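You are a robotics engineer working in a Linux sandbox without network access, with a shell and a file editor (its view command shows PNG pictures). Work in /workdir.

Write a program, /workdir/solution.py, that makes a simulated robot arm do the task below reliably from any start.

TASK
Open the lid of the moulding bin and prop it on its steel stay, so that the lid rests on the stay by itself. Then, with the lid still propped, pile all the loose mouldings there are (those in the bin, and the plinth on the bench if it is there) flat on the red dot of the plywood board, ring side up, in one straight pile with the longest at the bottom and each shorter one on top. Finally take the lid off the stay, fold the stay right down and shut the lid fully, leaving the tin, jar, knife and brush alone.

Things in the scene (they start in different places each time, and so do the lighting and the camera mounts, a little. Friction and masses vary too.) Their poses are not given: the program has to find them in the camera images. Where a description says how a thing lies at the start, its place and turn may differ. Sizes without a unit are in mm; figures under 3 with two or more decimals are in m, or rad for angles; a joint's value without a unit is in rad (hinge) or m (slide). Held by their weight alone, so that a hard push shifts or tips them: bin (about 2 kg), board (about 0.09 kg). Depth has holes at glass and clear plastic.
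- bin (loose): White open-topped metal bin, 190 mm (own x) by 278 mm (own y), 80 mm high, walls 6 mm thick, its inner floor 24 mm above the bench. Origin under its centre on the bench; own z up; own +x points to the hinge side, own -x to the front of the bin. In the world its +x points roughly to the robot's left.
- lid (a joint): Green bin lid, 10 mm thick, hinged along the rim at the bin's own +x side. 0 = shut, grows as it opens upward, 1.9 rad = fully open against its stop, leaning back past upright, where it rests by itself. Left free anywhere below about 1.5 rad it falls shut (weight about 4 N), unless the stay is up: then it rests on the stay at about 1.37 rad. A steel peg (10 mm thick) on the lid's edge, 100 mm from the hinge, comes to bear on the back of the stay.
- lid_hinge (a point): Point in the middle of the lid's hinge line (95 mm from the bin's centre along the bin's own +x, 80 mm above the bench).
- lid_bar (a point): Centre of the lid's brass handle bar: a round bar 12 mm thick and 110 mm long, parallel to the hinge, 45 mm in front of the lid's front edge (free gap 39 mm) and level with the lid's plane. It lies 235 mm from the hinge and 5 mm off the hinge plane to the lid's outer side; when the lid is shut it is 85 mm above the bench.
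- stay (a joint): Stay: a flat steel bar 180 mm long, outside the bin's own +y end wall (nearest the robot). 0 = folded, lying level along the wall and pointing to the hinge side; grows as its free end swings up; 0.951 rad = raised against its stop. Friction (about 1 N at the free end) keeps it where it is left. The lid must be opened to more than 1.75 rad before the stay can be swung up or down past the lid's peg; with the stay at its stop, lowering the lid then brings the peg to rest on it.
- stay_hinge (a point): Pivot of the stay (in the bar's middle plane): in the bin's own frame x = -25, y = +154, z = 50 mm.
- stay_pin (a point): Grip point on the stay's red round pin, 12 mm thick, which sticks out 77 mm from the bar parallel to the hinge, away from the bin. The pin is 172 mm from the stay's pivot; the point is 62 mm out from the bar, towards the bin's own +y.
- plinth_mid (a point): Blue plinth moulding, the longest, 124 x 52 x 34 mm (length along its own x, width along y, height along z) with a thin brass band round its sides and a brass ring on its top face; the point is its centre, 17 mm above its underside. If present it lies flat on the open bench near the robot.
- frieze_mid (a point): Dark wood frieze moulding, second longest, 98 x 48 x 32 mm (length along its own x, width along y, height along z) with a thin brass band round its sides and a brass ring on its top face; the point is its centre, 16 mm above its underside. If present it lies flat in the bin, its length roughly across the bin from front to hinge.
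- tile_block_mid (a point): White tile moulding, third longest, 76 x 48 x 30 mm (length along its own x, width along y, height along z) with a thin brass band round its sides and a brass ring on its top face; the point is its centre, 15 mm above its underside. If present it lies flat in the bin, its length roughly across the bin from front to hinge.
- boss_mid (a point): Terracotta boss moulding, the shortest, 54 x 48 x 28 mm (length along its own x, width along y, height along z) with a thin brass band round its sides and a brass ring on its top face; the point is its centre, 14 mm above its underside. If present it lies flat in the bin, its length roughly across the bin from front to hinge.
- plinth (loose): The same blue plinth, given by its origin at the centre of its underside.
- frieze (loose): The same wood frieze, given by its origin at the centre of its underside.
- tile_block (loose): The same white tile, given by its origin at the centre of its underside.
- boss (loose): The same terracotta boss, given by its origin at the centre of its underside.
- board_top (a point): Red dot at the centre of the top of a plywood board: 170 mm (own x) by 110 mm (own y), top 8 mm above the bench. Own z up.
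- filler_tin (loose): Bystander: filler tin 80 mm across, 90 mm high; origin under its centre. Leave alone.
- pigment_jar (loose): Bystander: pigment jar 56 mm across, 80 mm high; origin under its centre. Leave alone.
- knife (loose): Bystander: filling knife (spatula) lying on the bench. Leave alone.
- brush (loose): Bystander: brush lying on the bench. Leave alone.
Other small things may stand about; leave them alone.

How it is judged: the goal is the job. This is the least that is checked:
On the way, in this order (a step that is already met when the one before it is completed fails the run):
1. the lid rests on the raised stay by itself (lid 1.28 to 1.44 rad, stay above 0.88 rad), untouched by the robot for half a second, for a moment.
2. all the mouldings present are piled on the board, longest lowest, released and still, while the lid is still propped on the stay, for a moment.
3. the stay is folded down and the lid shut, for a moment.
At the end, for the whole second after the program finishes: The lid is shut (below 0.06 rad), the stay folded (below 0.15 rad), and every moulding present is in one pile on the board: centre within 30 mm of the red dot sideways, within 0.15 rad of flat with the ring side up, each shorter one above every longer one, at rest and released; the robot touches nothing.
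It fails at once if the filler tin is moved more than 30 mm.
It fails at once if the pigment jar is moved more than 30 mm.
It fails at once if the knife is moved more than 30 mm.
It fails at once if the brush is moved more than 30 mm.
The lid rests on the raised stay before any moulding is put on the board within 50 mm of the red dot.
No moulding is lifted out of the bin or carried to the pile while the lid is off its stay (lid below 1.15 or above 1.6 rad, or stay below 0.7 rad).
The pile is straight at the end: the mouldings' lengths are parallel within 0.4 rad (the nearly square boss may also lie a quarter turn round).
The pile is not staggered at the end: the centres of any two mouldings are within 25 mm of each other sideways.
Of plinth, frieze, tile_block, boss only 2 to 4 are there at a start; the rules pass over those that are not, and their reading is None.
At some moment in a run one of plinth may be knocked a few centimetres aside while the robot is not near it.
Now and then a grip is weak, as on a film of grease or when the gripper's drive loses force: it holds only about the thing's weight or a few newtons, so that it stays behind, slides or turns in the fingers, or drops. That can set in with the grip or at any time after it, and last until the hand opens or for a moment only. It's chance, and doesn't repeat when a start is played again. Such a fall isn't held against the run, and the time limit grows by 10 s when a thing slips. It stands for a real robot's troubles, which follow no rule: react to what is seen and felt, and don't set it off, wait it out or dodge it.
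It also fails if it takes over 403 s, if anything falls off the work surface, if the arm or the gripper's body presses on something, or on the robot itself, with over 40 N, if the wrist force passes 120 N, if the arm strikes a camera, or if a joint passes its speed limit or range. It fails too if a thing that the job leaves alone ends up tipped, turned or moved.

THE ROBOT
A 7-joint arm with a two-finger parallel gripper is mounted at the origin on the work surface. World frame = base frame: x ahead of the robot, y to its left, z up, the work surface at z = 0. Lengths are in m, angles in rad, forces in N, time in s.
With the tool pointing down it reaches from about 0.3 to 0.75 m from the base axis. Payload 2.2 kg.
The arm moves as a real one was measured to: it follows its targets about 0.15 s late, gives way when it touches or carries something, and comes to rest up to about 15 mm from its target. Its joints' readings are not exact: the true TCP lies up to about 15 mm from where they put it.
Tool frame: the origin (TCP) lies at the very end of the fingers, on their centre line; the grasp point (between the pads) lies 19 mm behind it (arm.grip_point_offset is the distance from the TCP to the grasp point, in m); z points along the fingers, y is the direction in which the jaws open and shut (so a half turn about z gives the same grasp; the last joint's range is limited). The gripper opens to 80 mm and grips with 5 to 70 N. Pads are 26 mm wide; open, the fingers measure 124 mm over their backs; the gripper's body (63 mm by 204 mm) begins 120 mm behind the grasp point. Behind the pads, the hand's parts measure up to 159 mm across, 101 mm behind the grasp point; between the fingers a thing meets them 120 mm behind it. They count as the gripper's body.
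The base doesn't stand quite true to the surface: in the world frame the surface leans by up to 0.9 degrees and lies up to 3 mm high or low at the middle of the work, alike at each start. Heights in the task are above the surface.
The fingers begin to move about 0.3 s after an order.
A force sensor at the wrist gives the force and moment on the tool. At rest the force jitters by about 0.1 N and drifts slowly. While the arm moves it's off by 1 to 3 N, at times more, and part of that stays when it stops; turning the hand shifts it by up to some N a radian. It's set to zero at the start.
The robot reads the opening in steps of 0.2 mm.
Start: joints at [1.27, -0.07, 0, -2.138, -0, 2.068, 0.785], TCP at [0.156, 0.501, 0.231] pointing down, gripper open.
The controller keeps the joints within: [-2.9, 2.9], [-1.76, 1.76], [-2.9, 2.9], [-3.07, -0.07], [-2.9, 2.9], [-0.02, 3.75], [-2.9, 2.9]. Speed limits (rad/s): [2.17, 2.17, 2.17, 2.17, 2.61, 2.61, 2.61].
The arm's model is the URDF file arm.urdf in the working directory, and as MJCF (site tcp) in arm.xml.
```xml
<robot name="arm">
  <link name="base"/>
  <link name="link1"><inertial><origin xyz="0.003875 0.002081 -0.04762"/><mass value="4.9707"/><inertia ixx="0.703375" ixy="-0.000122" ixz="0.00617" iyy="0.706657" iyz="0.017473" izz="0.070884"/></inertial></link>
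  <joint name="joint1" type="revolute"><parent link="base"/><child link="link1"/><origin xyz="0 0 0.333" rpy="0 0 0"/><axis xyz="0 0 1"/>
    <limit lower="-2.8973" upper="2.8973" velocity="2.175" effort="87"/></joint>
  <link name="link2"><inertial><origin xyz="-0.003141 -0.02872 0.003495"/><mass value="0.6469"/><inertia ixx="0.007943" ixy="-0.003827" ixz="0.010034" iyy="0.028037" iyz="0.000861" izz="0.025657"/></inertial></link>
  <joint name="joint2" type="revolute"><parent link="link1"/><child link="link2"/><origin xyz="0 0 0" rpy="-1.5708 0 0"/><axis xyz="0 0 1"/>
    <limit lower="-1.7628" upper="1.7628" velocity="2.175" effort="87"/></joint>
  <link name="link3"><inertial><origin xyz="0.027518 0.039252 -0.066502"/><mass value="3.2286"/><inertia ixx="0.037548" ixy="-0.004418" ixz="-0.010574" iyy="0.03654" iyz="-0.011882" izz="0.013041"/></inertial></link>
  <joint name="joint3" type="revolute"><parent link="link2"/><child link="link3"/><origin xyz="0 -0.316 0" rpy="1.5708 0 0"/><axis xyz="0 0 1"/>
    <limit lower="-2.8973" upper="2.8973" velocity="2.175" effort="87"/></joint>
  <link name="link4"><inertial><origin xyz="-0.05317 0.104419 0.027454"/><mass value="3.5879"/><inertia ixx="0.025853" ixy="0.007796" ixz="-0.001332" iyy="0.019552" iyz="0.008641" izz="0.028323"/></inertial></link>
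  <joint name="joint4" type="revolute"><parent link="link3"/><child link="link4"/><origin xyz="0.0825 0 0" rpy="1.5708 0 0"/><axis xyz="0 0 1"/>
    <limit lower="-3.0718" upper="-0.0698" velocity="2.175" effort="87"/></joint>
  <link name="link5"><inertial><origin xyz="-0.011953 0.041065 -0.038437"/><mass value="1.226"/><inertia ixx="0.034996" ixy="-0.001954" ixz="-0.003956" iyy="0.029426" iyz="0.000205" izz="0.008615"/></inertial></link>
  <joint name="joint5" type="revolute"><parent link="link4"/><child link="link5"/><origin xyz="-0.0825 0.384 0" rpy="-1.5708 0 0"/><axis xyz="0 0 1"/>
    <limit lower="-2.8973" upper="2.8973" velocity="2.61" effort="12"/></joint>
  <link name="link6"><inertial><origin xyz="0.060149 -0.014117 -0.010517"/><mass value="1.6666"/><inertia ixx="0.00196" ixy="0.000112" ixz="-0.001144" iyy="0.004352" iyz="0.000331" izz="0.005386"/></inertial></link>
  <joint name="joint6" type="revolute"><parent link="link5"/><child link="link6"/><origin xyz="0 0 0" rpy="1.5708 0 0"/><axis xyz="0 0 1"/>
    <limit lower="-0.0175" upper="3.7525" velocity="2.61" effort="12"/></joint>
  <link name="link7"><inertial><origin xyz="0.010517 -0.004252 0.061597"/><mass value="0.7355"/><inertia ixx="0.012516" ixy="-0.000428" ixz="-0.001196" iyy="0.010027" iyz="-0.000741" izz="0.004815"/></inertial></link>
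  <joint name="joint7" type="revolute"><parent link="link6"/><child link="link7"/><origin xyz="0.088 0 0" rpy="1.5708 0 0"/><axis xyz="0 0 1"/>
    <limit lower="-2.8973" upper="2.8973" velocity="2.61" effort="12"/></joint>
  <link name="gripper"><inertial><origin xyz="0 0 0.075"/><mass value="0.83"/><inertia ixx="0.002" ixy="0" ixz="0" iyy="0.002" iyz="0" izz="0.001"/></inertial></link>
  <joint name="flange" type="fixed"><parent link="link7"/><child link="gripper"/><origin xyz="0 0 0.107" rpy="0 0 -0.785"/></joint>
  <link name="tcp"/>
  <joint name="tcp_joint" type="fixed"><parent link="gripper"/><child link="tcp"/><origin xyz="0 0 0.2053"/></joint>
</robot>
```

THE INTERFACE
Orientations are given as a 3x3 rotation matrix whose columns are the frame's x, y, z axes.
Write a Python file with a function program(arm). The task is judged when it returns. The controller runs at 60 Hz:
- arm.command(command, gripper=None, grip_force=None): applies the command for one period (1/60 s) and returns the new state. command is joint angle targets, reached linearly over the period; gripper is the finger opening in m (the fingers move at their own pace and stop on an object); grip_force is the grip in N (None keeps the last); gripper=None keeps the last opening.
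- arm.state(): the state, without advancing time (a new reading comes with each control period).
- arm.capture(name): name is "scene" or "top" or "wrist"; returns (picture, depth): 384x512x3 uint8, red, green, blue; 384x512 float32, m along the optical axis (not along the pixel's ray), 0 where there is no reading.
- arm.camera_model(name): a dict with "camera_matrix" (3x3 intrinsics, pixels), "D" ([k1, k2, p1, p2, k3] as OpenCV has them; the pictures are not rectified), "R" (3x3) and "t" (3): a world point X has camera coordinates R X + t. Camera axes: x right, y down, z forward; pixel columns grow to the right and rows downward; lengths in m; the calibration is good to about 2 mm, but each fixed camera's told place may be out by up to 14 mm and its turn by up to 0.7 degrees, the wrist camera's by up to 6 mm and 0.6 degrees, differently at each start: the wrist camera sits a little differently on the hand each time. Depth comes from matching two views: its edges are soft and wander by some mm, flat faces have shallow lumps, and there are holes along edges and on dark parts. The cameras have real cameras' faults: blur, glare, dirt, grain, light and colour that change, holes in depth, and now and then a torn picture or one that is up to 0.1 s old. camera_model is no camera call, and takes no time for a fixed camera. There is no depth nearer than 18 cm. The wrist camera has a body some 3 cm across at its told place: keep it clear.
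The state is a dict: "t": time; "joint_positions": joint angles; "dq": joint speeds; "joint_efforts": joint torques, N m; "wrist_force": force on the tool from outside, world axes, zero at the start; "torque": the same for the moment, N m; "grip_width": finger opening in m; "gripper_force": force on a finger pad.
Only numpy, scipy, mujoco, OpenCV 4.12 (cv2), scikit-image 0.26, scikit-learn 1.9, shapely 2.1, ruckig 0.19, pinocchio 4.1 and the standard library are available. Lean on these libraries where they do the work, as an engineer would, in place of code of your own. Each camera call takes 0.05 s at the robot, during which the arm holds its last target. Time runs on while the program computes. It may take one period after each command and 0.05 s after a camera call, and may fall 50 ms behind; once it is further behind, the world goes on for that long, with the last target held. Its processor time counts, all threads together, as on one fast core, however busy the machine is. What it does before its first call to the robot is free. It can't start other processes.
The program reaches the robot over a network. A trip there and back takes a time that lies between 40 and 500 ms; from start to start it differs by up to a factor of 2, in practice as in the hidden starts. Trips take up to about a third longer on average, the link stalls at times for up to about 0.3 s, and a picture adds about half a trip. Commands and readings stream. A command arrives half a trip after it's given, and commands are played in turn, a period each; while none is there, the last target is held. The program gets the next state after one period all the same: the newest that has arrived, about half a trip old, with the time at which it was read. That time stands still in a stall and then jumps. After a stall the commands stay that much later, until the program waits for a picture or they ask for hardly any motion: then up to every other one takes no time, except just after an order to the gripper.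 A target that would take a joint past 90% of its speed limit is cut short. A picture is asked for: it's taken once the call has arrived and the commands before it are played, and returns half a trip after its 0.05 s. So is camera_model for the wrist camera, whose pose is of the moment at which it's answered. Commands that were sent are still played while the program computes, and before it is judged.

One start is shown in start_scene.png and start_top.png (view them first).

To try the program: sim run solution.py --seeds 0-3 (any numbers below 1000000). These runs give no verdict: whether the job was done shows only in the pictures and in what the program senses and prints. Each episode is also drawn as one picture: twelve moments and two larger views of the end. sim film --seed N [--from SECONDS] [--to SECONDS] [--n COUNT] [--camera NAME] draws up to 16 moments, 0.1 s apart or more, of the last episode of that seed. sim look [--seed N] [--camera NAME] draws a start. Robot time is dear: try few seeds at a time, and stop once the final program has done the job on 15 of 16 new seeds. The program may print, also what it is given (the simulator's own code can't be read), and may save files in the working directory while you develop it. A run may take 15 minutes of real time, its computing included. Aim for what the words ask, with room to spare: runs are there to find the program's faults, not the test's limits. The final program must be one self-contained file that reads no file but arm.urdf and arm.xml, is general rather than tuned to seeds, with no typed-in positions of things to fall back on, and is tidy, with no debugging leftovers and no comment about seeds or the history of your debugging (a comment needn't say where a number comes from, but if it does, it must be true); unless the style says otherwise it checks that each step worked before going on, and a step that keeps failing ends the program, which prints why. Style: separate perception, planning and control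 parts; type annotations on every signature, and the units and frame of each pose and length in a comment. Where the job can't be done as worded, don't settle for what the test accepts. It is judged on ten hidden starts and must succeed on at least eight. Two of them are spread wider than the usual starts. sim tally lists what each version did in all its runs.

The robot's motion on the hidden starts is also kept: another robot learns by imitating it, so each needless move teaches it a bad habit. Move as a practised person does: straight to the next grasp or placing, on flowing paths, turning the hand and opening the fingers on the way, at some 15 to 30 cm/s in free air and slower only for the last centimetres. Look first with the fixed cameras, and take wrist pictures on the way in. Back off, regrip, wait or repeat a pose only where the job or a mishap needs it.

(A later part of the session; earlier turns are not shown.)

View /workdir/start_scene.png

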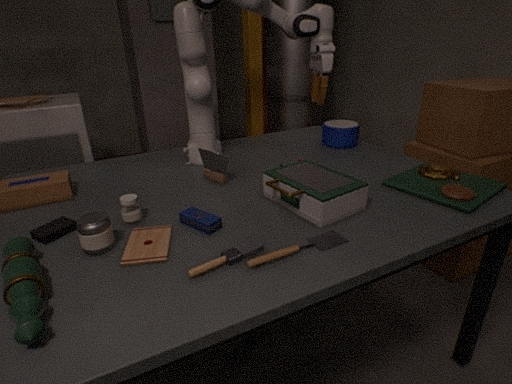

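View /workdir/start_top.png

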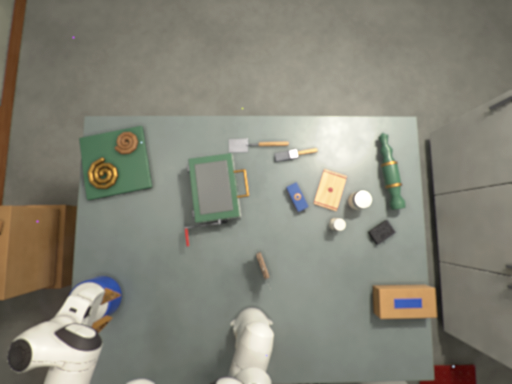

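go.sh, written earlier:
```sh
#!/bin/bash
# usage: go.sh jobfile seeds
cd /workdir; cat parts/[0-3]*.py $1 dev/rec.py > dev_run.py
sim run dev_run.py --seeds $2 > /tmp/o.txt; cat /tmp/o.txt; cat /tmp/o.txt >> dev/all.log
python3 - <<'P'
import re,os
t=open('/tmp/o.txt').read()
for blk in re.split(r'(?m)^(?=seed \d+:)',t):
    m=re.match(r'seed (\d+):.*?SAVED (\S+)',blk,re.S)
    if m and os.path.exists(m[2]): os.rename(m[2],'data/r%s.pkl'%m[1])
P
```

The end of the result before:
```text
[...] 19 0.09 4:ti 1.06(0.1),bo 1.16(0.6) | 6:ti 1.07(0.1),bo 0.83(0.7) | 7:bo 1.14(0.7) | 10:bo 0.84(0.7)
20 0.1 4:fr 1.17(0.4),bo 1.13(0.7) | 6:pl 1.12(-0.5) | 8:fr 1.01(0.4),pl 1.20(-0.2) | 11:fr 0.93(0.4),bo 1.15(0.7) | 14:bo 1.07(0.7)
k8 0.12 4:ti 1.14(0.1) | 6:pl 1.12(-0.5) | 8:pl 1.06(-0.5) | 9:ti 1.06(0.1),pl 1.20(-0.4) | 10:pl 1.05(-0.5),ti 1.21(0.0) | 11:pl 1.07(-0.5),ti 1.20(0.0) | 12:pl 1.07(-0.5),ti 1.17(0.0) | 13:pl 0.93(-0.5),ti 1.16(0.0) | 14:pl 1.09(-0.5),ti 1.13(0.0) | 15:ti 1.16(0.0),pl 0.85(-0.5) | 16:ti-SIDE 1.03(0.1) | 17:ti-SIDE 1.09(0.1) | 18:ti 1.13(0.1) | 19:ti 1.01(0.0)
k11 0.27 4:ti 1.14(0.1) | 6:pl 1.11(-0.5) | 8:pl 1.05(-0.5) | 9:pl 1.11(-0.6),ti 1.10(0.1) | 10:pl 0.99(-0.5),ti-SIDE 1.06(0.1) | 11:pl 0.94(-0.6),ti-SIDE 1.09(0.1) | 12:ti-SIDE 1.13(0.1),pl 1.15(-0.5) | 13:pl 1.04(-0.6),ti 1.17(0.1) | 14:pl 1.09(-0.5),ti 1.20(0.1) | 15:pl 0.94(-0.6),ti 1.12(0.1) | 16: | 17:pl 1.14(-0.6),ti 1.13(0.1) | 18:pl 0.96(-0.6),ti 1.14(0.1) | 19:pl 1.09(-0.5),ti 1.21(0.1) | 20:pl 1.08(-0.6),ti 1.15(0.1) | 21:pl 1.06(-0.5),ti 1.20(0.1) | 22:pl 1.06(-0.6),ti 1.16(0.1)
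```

```bash
cd /workdir && cat parts/[0-4]*.py > solution.py && wc -l solution.py && cat parts/0_head.py parts/1_perc.py
```

```bash
cd /workdir && cat parts/2_plan.py parts/3_ctrl.py
```

```bash
cd /workdir && cat parts/4_job.py; cat dev/go.sh dev/dbg.py
```

```text
1618 solution.py
"""Prop the bin's lid on its stay, pile the mouldings on the board, shut the bin.

The file has four parts: perception, planning, control, and the job that joins them.
Lengths are in m, angles in rad, forces in N and times in s. Points and poses are in the
world (robot base) frame unless a comment names another. A "height" is above the bench.
"""
from __future__ import annotations

from collections import deque
from dataclasses import dataclass, field
from itertools import product
from operator import itemgetter
from typing import Any, Callable, Iterable, Iterator, Sequence

import cv2
import mujoco
import numpy as np
from scipy import ndimage, optimize
from scipy.spatial.transform import Rotation

cv2.setNumThreads(1)

Array = np.ndarray
UP = np.array([0.0, 0.0, 1.0])


class Failure(Exception):
    """A step keeps failing, so the job ends."""


def wrap(angle: float, period: float = 2 * np.pi) -> float:
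    """The angle (rad) equal to `angle` modulo `period` that is nearest to zero."""
    return (angle + period / 2) % period - period / 2


def heading(yaw: float) -> Array:
    """Level unit vector at `yaw` (rad) from the world's x axis."""
    return np.array([np.cos(yaw), np.sin(yaw), 0.0])


@dataclass(frozen=True)
class Frame:
    """A pose: origin (m) and axes (columns), in the world frame unless said otherwise."""
    origin: Array
    axes: Array

    @property
    def yaw(self) -> float:
        """Direction of the own x axis seen from above (rad)."""
        return float(np.arctan2(self.axes[1, 0], self.axes[0, 0]))

    def to_world(self, points: Array) -> Array:
        return np.asarray(points) @ self.axes.T + self.origin

    def to_own(self, points: Array) -> Array:
        return (np.asarray(points) - self.origin) @ self.axes

    def moved(self, offset: Sequence[float] = (0.0, 0.0, 0.0), turn: float = 0.0, axis: str = "z") -> Frame:
        """This frame moved by `offset` (m, own frame), then turned by `turn` (rad) about an own axis."""
        return Frame(self.to_world(offset), self.axes @ Rotation.from_euler(axis, turn).as_matrix())


@dataclass(frozen=True)
class Box:
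    """A cuboid: the frame at its centre and its size (m) along that frame's axes."""
    frame: Frame
    size: Sequence[float]

    @property
    def centre(self) -> Array:
        return self.frame.origin

    @property
    def rise(self) -> float:
        """How far (m) its highest point lies above its centre."""
        return float(np.abs(self.frame.axes[2]) @ self.size / 2)

    def distance(self, points: Array) -> Array:
        """Distance (m) of points (m) from the box; negative inside."""
        x, y, z = np.moveaxis(np.abs(self.frame.to_own(points)) - np.divide(self.size, 2), -1, 0)
        outside = np.sqrt(np.maximum(x, 0) ** 2 + np.maximum(y, 0) ** 2 + np.maximum(z, 0) ** 2)
        return outside + np.minimum(np.maximum(np.maximum(x, y), z), 0)


# ----------------------------------------------------------------------------------------
# The things, as the task describes them
# ----------------------------------------------------------------------------------------

@dataclass(frozen=True)
class Lever:
    """A hinged part of the bin, worked by a round rod parallel to the bin's own y axis."""
    name: str
    pivot: tuple[float, float, float]  # m, bin frame: on the hinge line, abreast of the grip point
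    arm: tuple[float, float]           # m, bin x and z from the pivot to the rod at angle 0
    sense: int                         # +1 if a growing angle turns bin x towards bin z
    travel: float                      # rad, the angle at its far stop

    def rod(self, angle: float) -> Array:
        """Grip point (m, bin frame) at `angle` (rad)."""
        turned = complex(*self.arm) * np.exp(1j * self.sense * angle)
        return np.array(self.pivot) + (turned.real, 0.0, turned.imag)

    def polar(self, points: Array) -> tuple[Array, Array]:
        """Angle (rad) and distance outside the rod's circle (m) of points (m, bin frame)."""
        offset = points - self.pivot
        ratio = (offset[..., 0] + 1j * offset[..., 2]) / complex(*self.arm)
        return self.sense * np.angle(ratio), (np.abs(ratio) - 1) * np.hypot(*self.arm)


LID = Lever("lid", (0.095, 0.0, 0.080), (-0.235, 0.005), -1, 1.9)
STAY = Lever("stay", (-0.025, 0.216, 0.050), (0.172, 0.0), 1, 0.951)
LID_PROPPED = 1.37                    # rad
ROD_RADIUS = 0.006                    # m
BIN_SIZE = (0.190, 0.278, 0.080)      # m, bin frame
BIN_WALL, BIN_FLOOR = 0.006, 0.024    # m
LID_TOP = 0.090                       # m, height of the shut lid
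BOARD_SIZE = (0.170, 0.110, 0.008)    # m, board frame
MOULDINGS = {                         # m, own frame; in the order of the pile
    "plinth": (0.124, 0.052, 0.034),
    "frieze": (0.098, 0.048, 0.032),
    "tile": (0.076, 0.048, 0.030),
    "boss": (0.054, 0.048, 0.028),
}
PAD_HALF_WIDTH = 0.013                # m, along tool x
FULL_OPENING = 0.080                  # m


def lid_boxes(pose: Frame, lid: float) -> list[Box]:
    """The lid's plate, handle and peg, for a bin pose and the lid's angle (rad)."""
    hinge = pose.moved(LID.pivot, lid, "y")
    return [Box(hinge.moved((-BIN_SIZE[0] / 2, 0, 0.005)), (*BIN_SIZE[:2], 0.010)),
            Box(hinge.moved((-0.216, 0, 0.005)), (0.050, 0.120, 0.012)),
            Box(hinge.moved((-0.100, 0.152, 0.005)), (0.012, 0.030, 0.012))]


def bin_boxes(pose: Frame, lid: float, stay: float) -> list[Box]:
    """The bin's parts for a bin pose and its lid and stay angles (rad). Thin parts are thickened."""
    length, width, height = BIN_SIZE
    boxes = [Box(pose.moved((0, 0, BIN_FLOOR / 2)), (length, width, BIN_FLOOR))]
    for side in (-0.5, 0.5):
        boxes.append(Box(pose.moved((side * (length - BIN_WALL), 0, height / 2)), (BIN_WALL, width, height)))
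        boxes.append(Box(pose.moved((0, side * (width - BIN_WALL), height / 2)), (length, BIN_WALL, height)))
    pivot = pose.moved((STAY.pivot[0], 0.154, STAY.pivot[2]), -stay, "y")
    boxes.append(Box(pivot.moved((0.085, 0, 0)), (0.190, 0.010, 0.016)))
    boxes.append(Box(pivot.moved((0.172, 0.040, 0)), (0.012, 0.080, 0.012)))       # pin
    return boxes + lid_boxes(pose, lid)


@dataclass
class Scene:
    """What is known of the bench and the things on it."""
    bin: Frame                     # origin under the bin's centre, on the bench
    board: Box
    clutter: list[Box]             # all that is to be left alone
    mouldings: dict[str, Box] = field(default_factory=dict)  # own z is the ring side
    angles: dict[Lever, float] = field(default_factory=lambda: {LID: 0.0, STAY: 0.0})  # rad

    def fixtures(self) -> list[Box]:
        """Everything but the mouldings."""
        bench = Box(self.bin.moved((0, 0, -0.05)), (3.0, 3.0, 0.1))
        return [bench, self.board, *self.clutter, *bin_boxes(self.bin, self.angles[LID], self.angles[STAY])]

    def obstacles(self, but: str | None = None) -> list[Box]:
        """Everything, except the moulding named."""
        return self.fixtures() + [box for name, box in self.mouldings.items() if name != but]

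    def in_bin(self, point: Array) -> bool:
        """Whether a point (m) lies over the bin."""
        return bool(np.all(np.abs(self.bin.to_own(point)[:2]) < np.divide(BIN_SIZE[:2], 2)))


# ----------------------------------------------------------------------------------------
# Perception
# ----------------------------------------------------------------------------------------

class Lens:
    """Straightens one camera's pictures and gives the ray of each straightened pixel."""

    def __init__(self, model: dict[str, Array]) -> None:
        self.matrix = np.asarray(model["camera_matrix"], float)
        self.maps = cv2.initUndistortRectifyMap(self.matrix, model["D"], None, self.matrix,
                                                (512, 384), cv2.CV_32FC1)
        pixels = np.dstack([*np.meshgrid(np.arange(512), np.arange(384)), np.ones((384, 512))])
        self.rays = (pixels @ np.linalg.inv(self.matrix).T).astype(np.float32)  # camera frame, z = 1


def camera_frame(model: dict[str, Array]) -> Frame:
    """The told pose of a camera."""
    return Frame(-model["R"].T @ model["t"], model["R"].T)


def plane_frame(origin: Array, normal: Array, yaw: float = 0.0) -> Frame:
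    """The frame at `origin` (m) with z along `normal` and x towards `yaw` (rad)."""
    normal = normal / np.linalg.norm(normal)
    side = np.cross(normal, heading(yaw))
    side /= np.linalg.norm(side)
    return Frame(np.asarray(origin, float), np.column_stack([np.cross(side, normal), side, normal]))


def smoothed(image: Array, size: int) -> Array:
    """Mean of `image` over `size` pixels square, leaving out nan; nan where most are."""
    known = np.isfinite(image)
    share = cv2.blur(known.astype(np.float32), (size, size))
    return cv2.blur(np.where(known, image, np.float32(0)), (size, size)) / np.where(share > 0.5, share, np.nan)


def votes(yes: Array, no: Array) -> Array:
    """Evidence of a thing in each pixel: +1 for, -1 against, 0 unknown."""
    return yes.astype(np.float32) - (no & ~yes)


@dataclass(frozen=True)
class Grid:
    """A square raster in the x-y plane of a frame, centred on its origin."""
    frame: Frame
    reach: float    # m, from the centre to an edge
    cell: float     # m

    @property
    def middle(self) -> int:
        return round(self.reach / self.cell)


class View:
    """One picture with its depth, as world points and heights above the bench seen in it."""

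    def __init__(self, picture: Array, depth: Array, lens: Lens, camera: Frame,
                 bench: Array | None = None) -> None:
        """`bench` is a good guess of the plane (a, b, c): z = a x + b y + c (m), if there is one."""
        self.lens, self.camera = lens, camera
        self.colour = cv2.remap(picture, *lens.maps, cv2.INTER_LINEAR).astype(np.float32)
        self.depth = cv2.remap(depth, *lens.maps, cv2.INTER_NEAREST)
        self.depth[self.depth <= 0] = np.nan
        self.points = cv2.transform(lens.rays * self.depth[..., None],
                                    np.column_stack([camera.axes, camera.origin]))
        self.bench = self._fit_bench(bench)
        self.height = self.above(self.level((0.0, 0.0)))
        shade = np.log(cv2.blur(self.colour, (3, 3)) + 6)
        warmth = shade[..., 0] - shade[..., 2]
        bare = np.abs(self.height[::4, ::4]) < 0.004
        # Log of red over blue, less the bench's: blue things are negative, wood and brass positive.
        self.warmth = warmth - (np.median(warmth[::4, ::4][bare]) if bare.any() else 0)

    def _fit_bench(self, guess: Array | None) -> Array:
        points = self.points[::5, ::5].reshape(-1, 3).astype(float)
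        points = points[np.hypot(points[:, 0] - 0.4, points[:, 1]) < 0.65]
        design = np.column_stack([points[:, :2], np.ones(len(points))])
        plane = np.zeros(3) if guess is None else guess
        for band in (0.04, 0.02, 0.012, 0.007, 0.005) if guess is None else (0.006, 0.003, 0.003):
            near = np.abs(points[:, 2] - design @ plane) < band
            if near.sum() < 400:
                break
            plane = np.linalg.lstsq(design[near], points[near, 2], rcond=None)[0]
        return plane

    def level(self, xy: Sequence[float], height: float = 0.0, yaw: float = 0.0) -> Frame:
        """The frame parallel to the bench at world `xy` (m), `height` (m) above it, turned to `yaw`."""
        origin = np.array([xy[0], xy[1], self.bench @ (xy[0], xy[1], 1.0) + height])
        return plane_frame(origin, np.array([-self.bench[0], -self.bench[1], 1.0]), yaw)

    def workspace(self, height: float) -> Grid:
        """A coarse grid, `height` (m) above the bench, over all that the arm can reach ahead of it."""
        return Grid(self.level((0.55, 0.0), height), 0.5, 0.005)

    def above(self, plane: Frame) -> Array:
        """Each pixel's distance (m) above the x-y plane of a frame."""
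        return self.points @ plane.axes[:, 2].astype(np.float32) - np.float32(plane.origin @ plane.axes[:, 2])

    def steady(self) -> Array:
        """The pixels whose depth is not blurred across a jump."""
        return cv2.morphologyEx(np.nan_to_num(self.depth), cv2.MORPH_GRADIENT, np.ones((2, 2), np.uint8)) < 0.03

    def overlay(self, image: Array, grid: Grid) -> Array:
        """`image` cast from the camera onto a grid; 0 outside the picture."""
        corner = grid.frame.to_world((-grid.middle * grid.cell, -grid.middle * grid.cell, 0.0))
        to_pixel = self.lens.matrix @ self.camera.axes.T @ np.column_stack(
            [grid.cell * grid.frame.axes[:, :2], corner - self.camera.origin])
        return cv2.warpPerspective(image, to_pixel, (2 * grid.middle + 1,) * 2,
                                   flags=cv2.INTER_LINEAR | cv2.WARP_INVERSE_MAP)


def calibrate_mount(depth: Array, lens: Lens, told: Frame, opening: float) -> Frame:
    """The wrist camera's pose (tool frame), shifted so that a finger, `opening` (m) open, is seen where it is."""
    depth = cv2.remap(depth, *lens.maps, cv2.INTER_NEAREST)
    near = (depth > 0) & (depth < 0.23)
    points = told.to_world(lens.rays[near] * depth[near, None])  # m, tool frame
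    points = points[np.linalg.norm(points - (0.0, -opening / 2, 0.0), axis=1) < 0.035]
    if len(points) < 100:
        return told
    face, edge = np.median(points[:, 1]), np.percentile(points[:, 0], 98)
    on_face = (np.abs(points[:, 1] - face) < 0.0007) & (np.abs(points[:, 0] - edge + 0.012) < 0.008)
    if on_face.sum() < 30:
        return told
    # Tool frame: these percentiles of the finger's points, averaged over many mountings.
    expected = np.array([0.0126, -opening / 2, -0.0061])
    shift = expected - (edge, face, np.percentile(points[on_face, 2], 90))
    return Frame(told.origin + np.clip(shift, -0.008, 0.008), told.axes)


Outline = Sequence[tuple[float, float, float, float]]  # rectangles (m, own frame): centre x, y, size x, y


def outline_distance(outline: Outline, points: Array) -> Array:
    """Distance (m) of points (m, own frame, as x + iy) outside an outline; negative inside."""
    return np.min([np.maximum(np.abs(points.real - cx) - sx / 2, np.abs(points.imag - cy) - sy / 2)
                   for cx, cy, sx, sy in outline], axis=0)


def match_outline(view: View, evidence: Array, grid: Grid, outline: Outline, turns: Iterable[float],
                  margin: float) -> tuple[Frame, float]:
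    """The pose on a grid, at one of `turns` (rad), with most evidence inside the outline and least
    within `margin` (m) round it; and a score that is 1 for a perfect match."""
    image = view.overlay(evidence, grid)
    reach = round((max(np.hypot(abs(cx) + sx / 2, abs(cy) + sy / 2) for cx, cy, sx, sy in outline) + margin)
                  / grid.cell)
    ticks = np.arange(-reach, reach + 1) * grid.cell
    cells = ticks[None, :] + 1j * ticks[:, None]
    found = []
    for turn in turns:
        distance = outline_distance(outline, cells * np.exp(-1j * turn))
< truncated lines 322-330 >
...loat]:
    """Settle an outline near `pose` on the edges of the evidence, sampled every `cell` (m);
    the pose, and how sharply the evidence falls across the outline."""
    inner, outer = [], []
    for cx, cy, sx, sy in outline:
        for normal, half, length in ((1, sx / 2, sy), (-1, sx / 2, sy), (1j, sy / 2, sx), (-1j, sy / 2, sx)):
            along = np.linspace(-0.5, 0.5, int(length / 0.003) + 2)[1:-1] * length
            edge = complex(cx, cy) + normal * (half + 1j * along)
            inner.append(edge - normal * cell)
            outer.append(edge + normal * cell)
    samples = np.array([np.concatenate(inner), np.concatenate(outer)])
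    samples = samples[:, outline_distance(outline, samples[1]) > 0]
    radius = np.abs(samples).max()
    grid = Grid(pose, radius + 0.02, cell)
    sharp = view.overlay((evidence > 0).astype(np.float32), grid)

    def cost(shift: Array, image: Array) -> float:
        cells = (samples * np.exp(1j * shift[2] / radius) + complex(*shift[:2])) / cell
        values = ndimage.map_coordinates(image, [cells.imag + grid.middle, cells.real + grid.middle], order=1)
        return float(np.mean(values[1] - values[0]))

    shift = np.zeros(3)  # m: along x, along y, and round at `radius`
    for blur in (3.0, 1.2):
        simplex = shift + np.vstack([np.zeros(3), np.eye(3)]) * blur * cell
        fit = optimize.minimize(cost, shift, (cv2.GaussianBlur(sharp, (0, 0), blur),), "Nelder-Mead",
                                options={"initial_simplex": simplex, "xatol": 2e-4, "fatol": 1e-2})
        shift = fit.x
    return pose.moved((shift[0], shift[1], 0), shift[2] / radius), -fit.fun


HALF_TURN = np.linspace(-np.pi / 2, np.pi / 2, 20, endpoint=False)  # rad
SHUT_BIN: Outline = [(0.0, 0.0, 0.190, 0.274), (-0.140, 0.0, 0.012, 0.120),  # the lid and its handle
                     (-0.115, 0.055, 0.040, 0.010), (-0.115, -0.055, 0.040, 0.010)]


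def find_bin(view: View, near: Frame | None = None) -> Frame | None:
    """The shut bin: anywhere in a fixed camera's view, or `near` a pose in a wrist view."""
    if near is None:
        grid, band, cell = view.workspace(LID_TOP), 0.016, 0.0025
        turns = np.pi / 2 + np.linspace(-1.0, 1.0, 25)
    else:
        grid, band, cell = Grid(view.level(near.origin, LID_TOP, near.yaw), 0.24, 0.004), 0.008, 0.001
        turns = np.linspace(-0.09, 0.09, 7)
    evidence = votes(np.abs(view.height - LID_TOP) < band, view.height < LID_TOP)
    top, score = match_outline(view, evidence, grid, SHUT_BIN, turns, 0.025)
    return refine_outline(view, evidence, top, SHUT_BIN, cell)[0].moved((0, 0, -LID_TOP)) if score > 0.3 else None


def track_bin(view: View, pose: Frame) -> Frame:
    """The open bin's pose, fitted to the walls that a wrist view shows near `pose`."""
    pose = view.level(pose.origin, 0.0, pose.yaw)
    points = view.points[np.abs(view.height - 0.068) < 0.006]
    half = np.divide(BIN_SIZE[:2], 2)
    for gate in (0.02, 0.008, 0.003):
        own, eye = pose.to_own(points)[:, :2], pose.to_own(view.camera.origin)
        rows, errors = [np.diag([3.0, 3.0, 0.5])], [np.zeros(3)]  # unseen directions stay as they are
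        for axis, side in product((0, 1), (-1, 1)):
            face = side * (half[axis] - BIN_WALL * (side * eye[axis] < half[axis]))
            on = own[(np.abs(own[:, axis] - face) < gate) & (np.abs(own[:, 1 - axis]) < half[1 - axis] - 0.02)]
            if abs(eye[axis] - face) > 0.04:
                turn = -on[:, 1] if axis == 0 else on[:, 0]
                rows.append(np.column_stack([np.tile(np.eye(2)[axis], (len(on), 1)), turn]))
                errors.append(on[:, axis] - face)
        dx, dy, turn = np.linalg.lstsq(np.vstack(rows), np.concatenate(errors), rcond=None)[0]
        pose = pose.moved((dx, dy, 0), turn)
    return pose


def find_lid(view: View, bin_pose: Frame, band: float) -> float | None:
    """The lid's angle (rad), from the points within `band` (m) of its plate; None if it is not in view."""
    points = bin_pose.to_own(view.points[::2, ::2][view.height[::2, ::2] > 0.075]) - LID.pivot
    points = points[(np.abs(points[:, 1]) < 0.12) & (np.abs(np.hypot(points[:, 0], points[:, 2]) - 0.11) < 0.06)]
    angles = np.arange(0.0, LID.travel + 0.05, 0.02)
    normals = np.column_stack([np.sin(angles), np.zeros_like(angles), np.cos(angles)])  # bin frame, outward
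    face = (LID_TOP - BIN_SIZE[2]) * (normals @ (bin_pose.to_own(view.camera.origin) - LID.pivot) > 0)
    support = np.maximum(1 - ((points @ normals.T - face) / band) ** 2, 0).sum(axis=0)
    return float(angles[support.argmax()]) if support.max() > 100 else None


def find_stay(view: View, bin_pose: Frame) -> float | None:
    """The stay's angle (rad), from a wrist view of its pin."""
    points = view.points[::2][view.depth[::2] > 0.21]  # the fingertips are nearer
    points = bin_pose.to_own(points + 0.8 * ROD_RADIUS * view.camera.axes[:, 2])  # from the skin to the axis
    angle, outside = STAY.polar(points[np.abs(points[:, 1] - 0.203) < 0.023])
    angle = angle[(np.abs(outside) < 0.015) & (angle > -0.1) & (angle < STAY.travel + 0.15)]
    return float(np.median(angle)) if len(angle) > 40 else None


def find_board(view: View, near: Box | None = None) -> tuple[Box, float]:
    """The board and a score: anywhere in a fixed camera's view, or `near` a pose in a wrist view."""
    outline, top = [(0.0, 0.0, *BOARD_SIZE[:2])], BOARD_SIZE[2]
    height = smoothed(view.height, 3)
    evidence = votes(np.abs(height - top) < 0.0045, height < top)
    if near is None:
        evidence = (evidence + votes(view.warmth > 0.12, np.isfinite(view.warmth))) / 2 - (height > 0.02)
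        evidence = np.maximum(evidence, -1)
        grid, turns, cell = view.workspace(top), HALF_TURN, 0.0025
    else:
        grid, cell = Grid(view.level(near.centre, top, near.frame.yaw), 0.17, 0.003), 0.001
        turns = np.linspace(-0.3, 0.3, 7)
    pose, score = match_outline(view, evidence, grid, outline, turns, 0.015)
    pose = refine_outline(view, evidence, pose, outline, cell)[0]
    return Box(pose.moved((0, 0, -top / 2)), BOARD_SIZE), score


def find_plinth(view: View) -> tuple[Box, float]:
    """The plinth lying on the bench and a score, in a fixed camera's view."""
    size = MOULDINGS["plinth"]
    outline, blue = [(0.0, 0.0, *size[:2])], view.warmth < -0.2
    evidence = votes(blue & ~(np.abs(view.height - size[2]) > 0.014), np.isfinite(view.warmth))
    pose, score = match_outline(view, evidence, view.workspace(size[2]), outline, HALF_TURN, 0.015)
    return Box(refine_outline(view, evidence, pose, outline, 0.0025)[0].moved((0, 0, -size[2] / 2)), size), score


def find_clutter(views: Sequence[View], known: Sequence[Box]) -> list[Box]:
    """Boxes round whatever stands within the arm's reach in fixed views, apart from the `known`."""
    spots = []  # m: world x and y, and height
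    for view in views:
        height = cv2.medianBlur(np.nan_to_num(view.height), 3)
        radius = np.hypot(view.points[..., 0], view.points[..., 1])
        standing = view.steady() & (height > 0.015) & (height < 0.16) & (radius > 0.17) & (radius < 0.95)
        standing &= view.points[..., 0] > 0
        for box in known:
            standing[standing] = box.distance(view.points[standing]) > 0.02
        spots.append(np.column_stack([view.points[standing][:, :2], height[standing]]))
    spots = np.vstack(spots)
    cells = tuple(np.floor((spots[:, :2] + 1.0) / 0.008).astype(int).T)
    counts = np.zeros((250, 250), int)
    np.add.at(counts, cells, 1)
    labels = ndimage.label(counts >= 2, np.ones((3, 3)))[0][cells]
    boxes = []
    for label in np.nonzero(np.bincount(labels) >= 25)[0]:
        if label:
            blob = spots[labels == label]
            centre, size, degrees = cv2.minAreaRect(np.ascontiguousarray(blob[:, :2]))
            top = float(blob[:, 2].max())
            boxes.append(Box(views[0].level(centre, top / 2, np.radians(degrees)), (*np.add(size, 0.006), top)))
    return boxes


def flat_faces(view: View, region: Box, ignore: Sequence[Box]) -> Iterator[tuple[float, Frame]]:
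    """Flat faces that look upward in a region of a wrist view: for each its warmth, and a frame
    with z along its normal and x along one of its edges."""
    points = smoothed(view.points, 5)[::2, ::2]
    normals = np.cross(np.gradient(points, axis=0), np.gradient(points, axis=1))
    areas = np.linalg.norm(normals, axis=2)  # m^2 a sample
    normals /= np.maximum(areas, 1e-12)[..., None]
    upward = (normals[..., 2] > 0.7) & (np.abs(view.height[::2, ::2] - 0.09) < 0.072) & (view.depth[::2, ::2] > 0.21)
    upward[upward] = region.distance(points[upward]) < 0
    for box in ignore:
        upward[upward] = box.distance(points[upward]) > 0.004
    labels, count = ndimage.label(upward)
    bench_normal = view.level((0.0, 0.0)).axes[:, 2]
    for label in 1 + np.nonzero(ndimage.sum(areas, labels, range(1, count + 1)) > 5e-4)[0]:
        blob = labels == label
        spots, area, warmth = points[blob].astype(float), areas[blob], view.warmth[::2, ::2][blob]
        normal = bench_normal
        if np.linalg.norm(np.median(normals[blob], axis=0) - bench_normal) > 0.05:
            middle = np.linalg.norm(normals[blob] - np.median(normals[blob], axis=0), axis=1) < 0.3
            normal = np.linalg.eigh(np.cov(spots[middle].T))[1][:, 0] if middle.sum() > 20 else normal
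            normal = normal * np.sign(normal[2])
        levels = spots @ normal
        while True:  # mouldings that touch differ in height, so peel off one level at a time
            support = (np.abs(levels[None, :] - levels[::8, None]) < 0.0008) @ area
            level = levels[::8][support.argmax()]
            if support.max() < 4e-4:
                break
            layer = np.abs(levels - level) < 0.001
            face = plane_frame(spots[layer].mean(axis=0), normal)
            degrees = cv2.minAreaRect(face.to_own(spots[layer])[:, :2].astype(np.float32))[2]
            yield float(np.median(warmth[layer])), face.moved(turn=np.radians(degrees))
            area = area * (np.abs(levels - level) > 0.0014)


SOFT_EDGES = 0.003  # m, by which a face looks smaller in the depth
WARMTH = {"plinth": (-9.0, -0.1), "frieze": (0.05, 9.0), "tile": (-0.3, 0.4), "boss": (0.15, 9.0)}


def identify(view: View, face: Frame, warmth: float, supports: Sequence[float]) -> tuple[float, str, Box] | None:
    """The moulding that best explains a flat face, with a score. Its outline counts most, then
    whether it would rest on one of the `supports` (m, heights), then its colour."""
    offset = smoothed(view.above(face), 3)
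    evidence = votes(np.abs(offset) < 0.0013, np.isfinite(offset))
    height = view.level(face.origin).to_own(face.origin)[2]

    def match(name: str, up: int, turns: Iterable[float]) -> tuple[float, str, int, Frame, Outline]:
        size = np.roll(MOULDINGS[name], -up - 1)  # m: the face's two sides, then the height under it
        outline = [(0.0, 0.0, size[0] - SOFT_EDGES, size[1] - SOFT_EDGES)]
        pose, score = match_outline(view, evidence, Grid(face, 0.09, 0.003), outline, turns, 0.008)
        score += 0.25 * (np.min(np.abs(height - size[2] - np.array(supports))) < 0.0013)
        score -= 0.2 * (not WARMTH[name][0] < warmth < WARMTH[name][1])
        return score, name, up, pose, outline

    matches = sorted((match(name, up, (0.0, np.pi / 2)) for name, up in product(MOULDINGS, range(3))),
                     key=itemgetter(0), reverse=True)
    if 0.5 < matches[0][0] < 0.9:  # partly hidden, so the face's edges may not be the moulding's
        matches += [match(name, up, HALF_TURN) for _, name, up, _, _ in matches[:3]]
    score, name, up, pose, outline = max(matches, key=itemgetter(0))
    if score < 0.68:
        return None
    turns = (0.0, np.pi / 2) if abs(outline[0][2] - outline[0][3]) < 0.01 else (0.0,)  # nearly square
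    pose = max((refine_outline(view, evidence, pose.moved(turn=turn), outline, 0.001) for turn in turns),
               key=itemgetter(1))[0].moved((0, 0, -MOULDINGS[name][up] / 2))
    return score, name, Box(Frame(pose.origin, np.roll(pose.axes, up + 1, axis=1)), MOULDINGS[name])


def find_mouldings(view: View, region: Box, ignore: Sequence[Box], supports: Sequence[float]) -> dict[str, Box]:
    """The mouldings in a region of a wrist view, whichever face is up, taken to have the ring
    side up if they lie flat. `supports` are the heights (m) that they are likely to lie on."""
    found = filter(None, (identify(view, face, warmth, supports) for warmth, face in flat_faces(view, region, ignore)))
    return {name: box for _, name, box in sorted(found, key=itemgetter(0))}


def ring_contrast(view: View, moulding: Box) -> float:
    """How much yellower than its surroundings a ring on a moulding's own +z face is (log green over blue)."""
    grid = Grid(moulding.frame.moved((0, 0, moulding.size[2] / 2)), 0.022, 0.001)
    shade = np.log(view.overlay(view.colour, grid) + 6)
    radius = np.hypot(*np.mgrid[-grid.middle:grid.middle + 1, -grid.middle:grid.middle + 1]) * grid.cell
    inner, ring, outer = (np.median((shade[..., 1] - shade[..., 2])[(radius > low) & (radius < high)])
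                          for low, high in ((0.0, 0.006), (0.010, 0.014), (0.017, 0.021)))
    return float(ring - max(inner, outer))


def misfit(view: View, moulding: Box, ignore: Sequence[Box], play: float) -> float:
    """The area (m^2) in a view that says a flat moulding is not within `play` (m) of its pose:
    what stands beside it at its level, and what shows where it should hide it."""
    near = view.steady() & (view.depth > 0.215) & (np.abs(view.points[..., 0] - moulding.centre[0]) < 0.12)
    points, depth = view.points[near], view.depth[near]
    own = moulding.frame.to_own(points)  # m, the moulding's frame
    aside = np.max(np.abs(own[:, :2]) - np.divide(moulding.size[:2], 2), axis=1)
    below = moulding.size[2] / 2 - own[:, 2]
    wrong = (aside > play) & (aside < 0.05) & (np.abs(below) < 0.013)
    for box in ignore:
        wrong[wrong] = box.distance(points[wrong]) > play
    wrong |= (aside < -play) & (below > 0.016)
    return float(np.sum((depth[wrong] / view.lens.matrix[0, 0]) ** 2))


def holds_more(view: View, bin_pose: Frame, known: Iterable[Box]) -> bool:
    """Whether a wrist view leaves room in the bin for a moulding besides the `known`."""
    grid = Grid(bin_pose.moved((0, 0, BIN_FLOOR + 0.03)), BIN_SIZE[1] / 2, 0.003)
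    ticks = np.arange(-grid.middle, grid.middle + 1) * grid.cell
    x, y = np.meshgrid(ticks, ticks)
    room = view.overlay((view.height < BIN_FLOOR + 0.01).astype(np.float32), grid) < 0.5
    room &= (np.abs(x) < BIN_SIZE[0] / 2 - BIN_WALL) & (np.abs(y) < BIN_SIZE[1] / 2 - BIN_WALL)
    for box in known:
        room &= box.distance(grid.frame.to_world(np.dstack([x, y, 0 * x]))) > 0.006
    return bool(ndimage.binary_erosion(room, np.ones((12, 12))).any())
```

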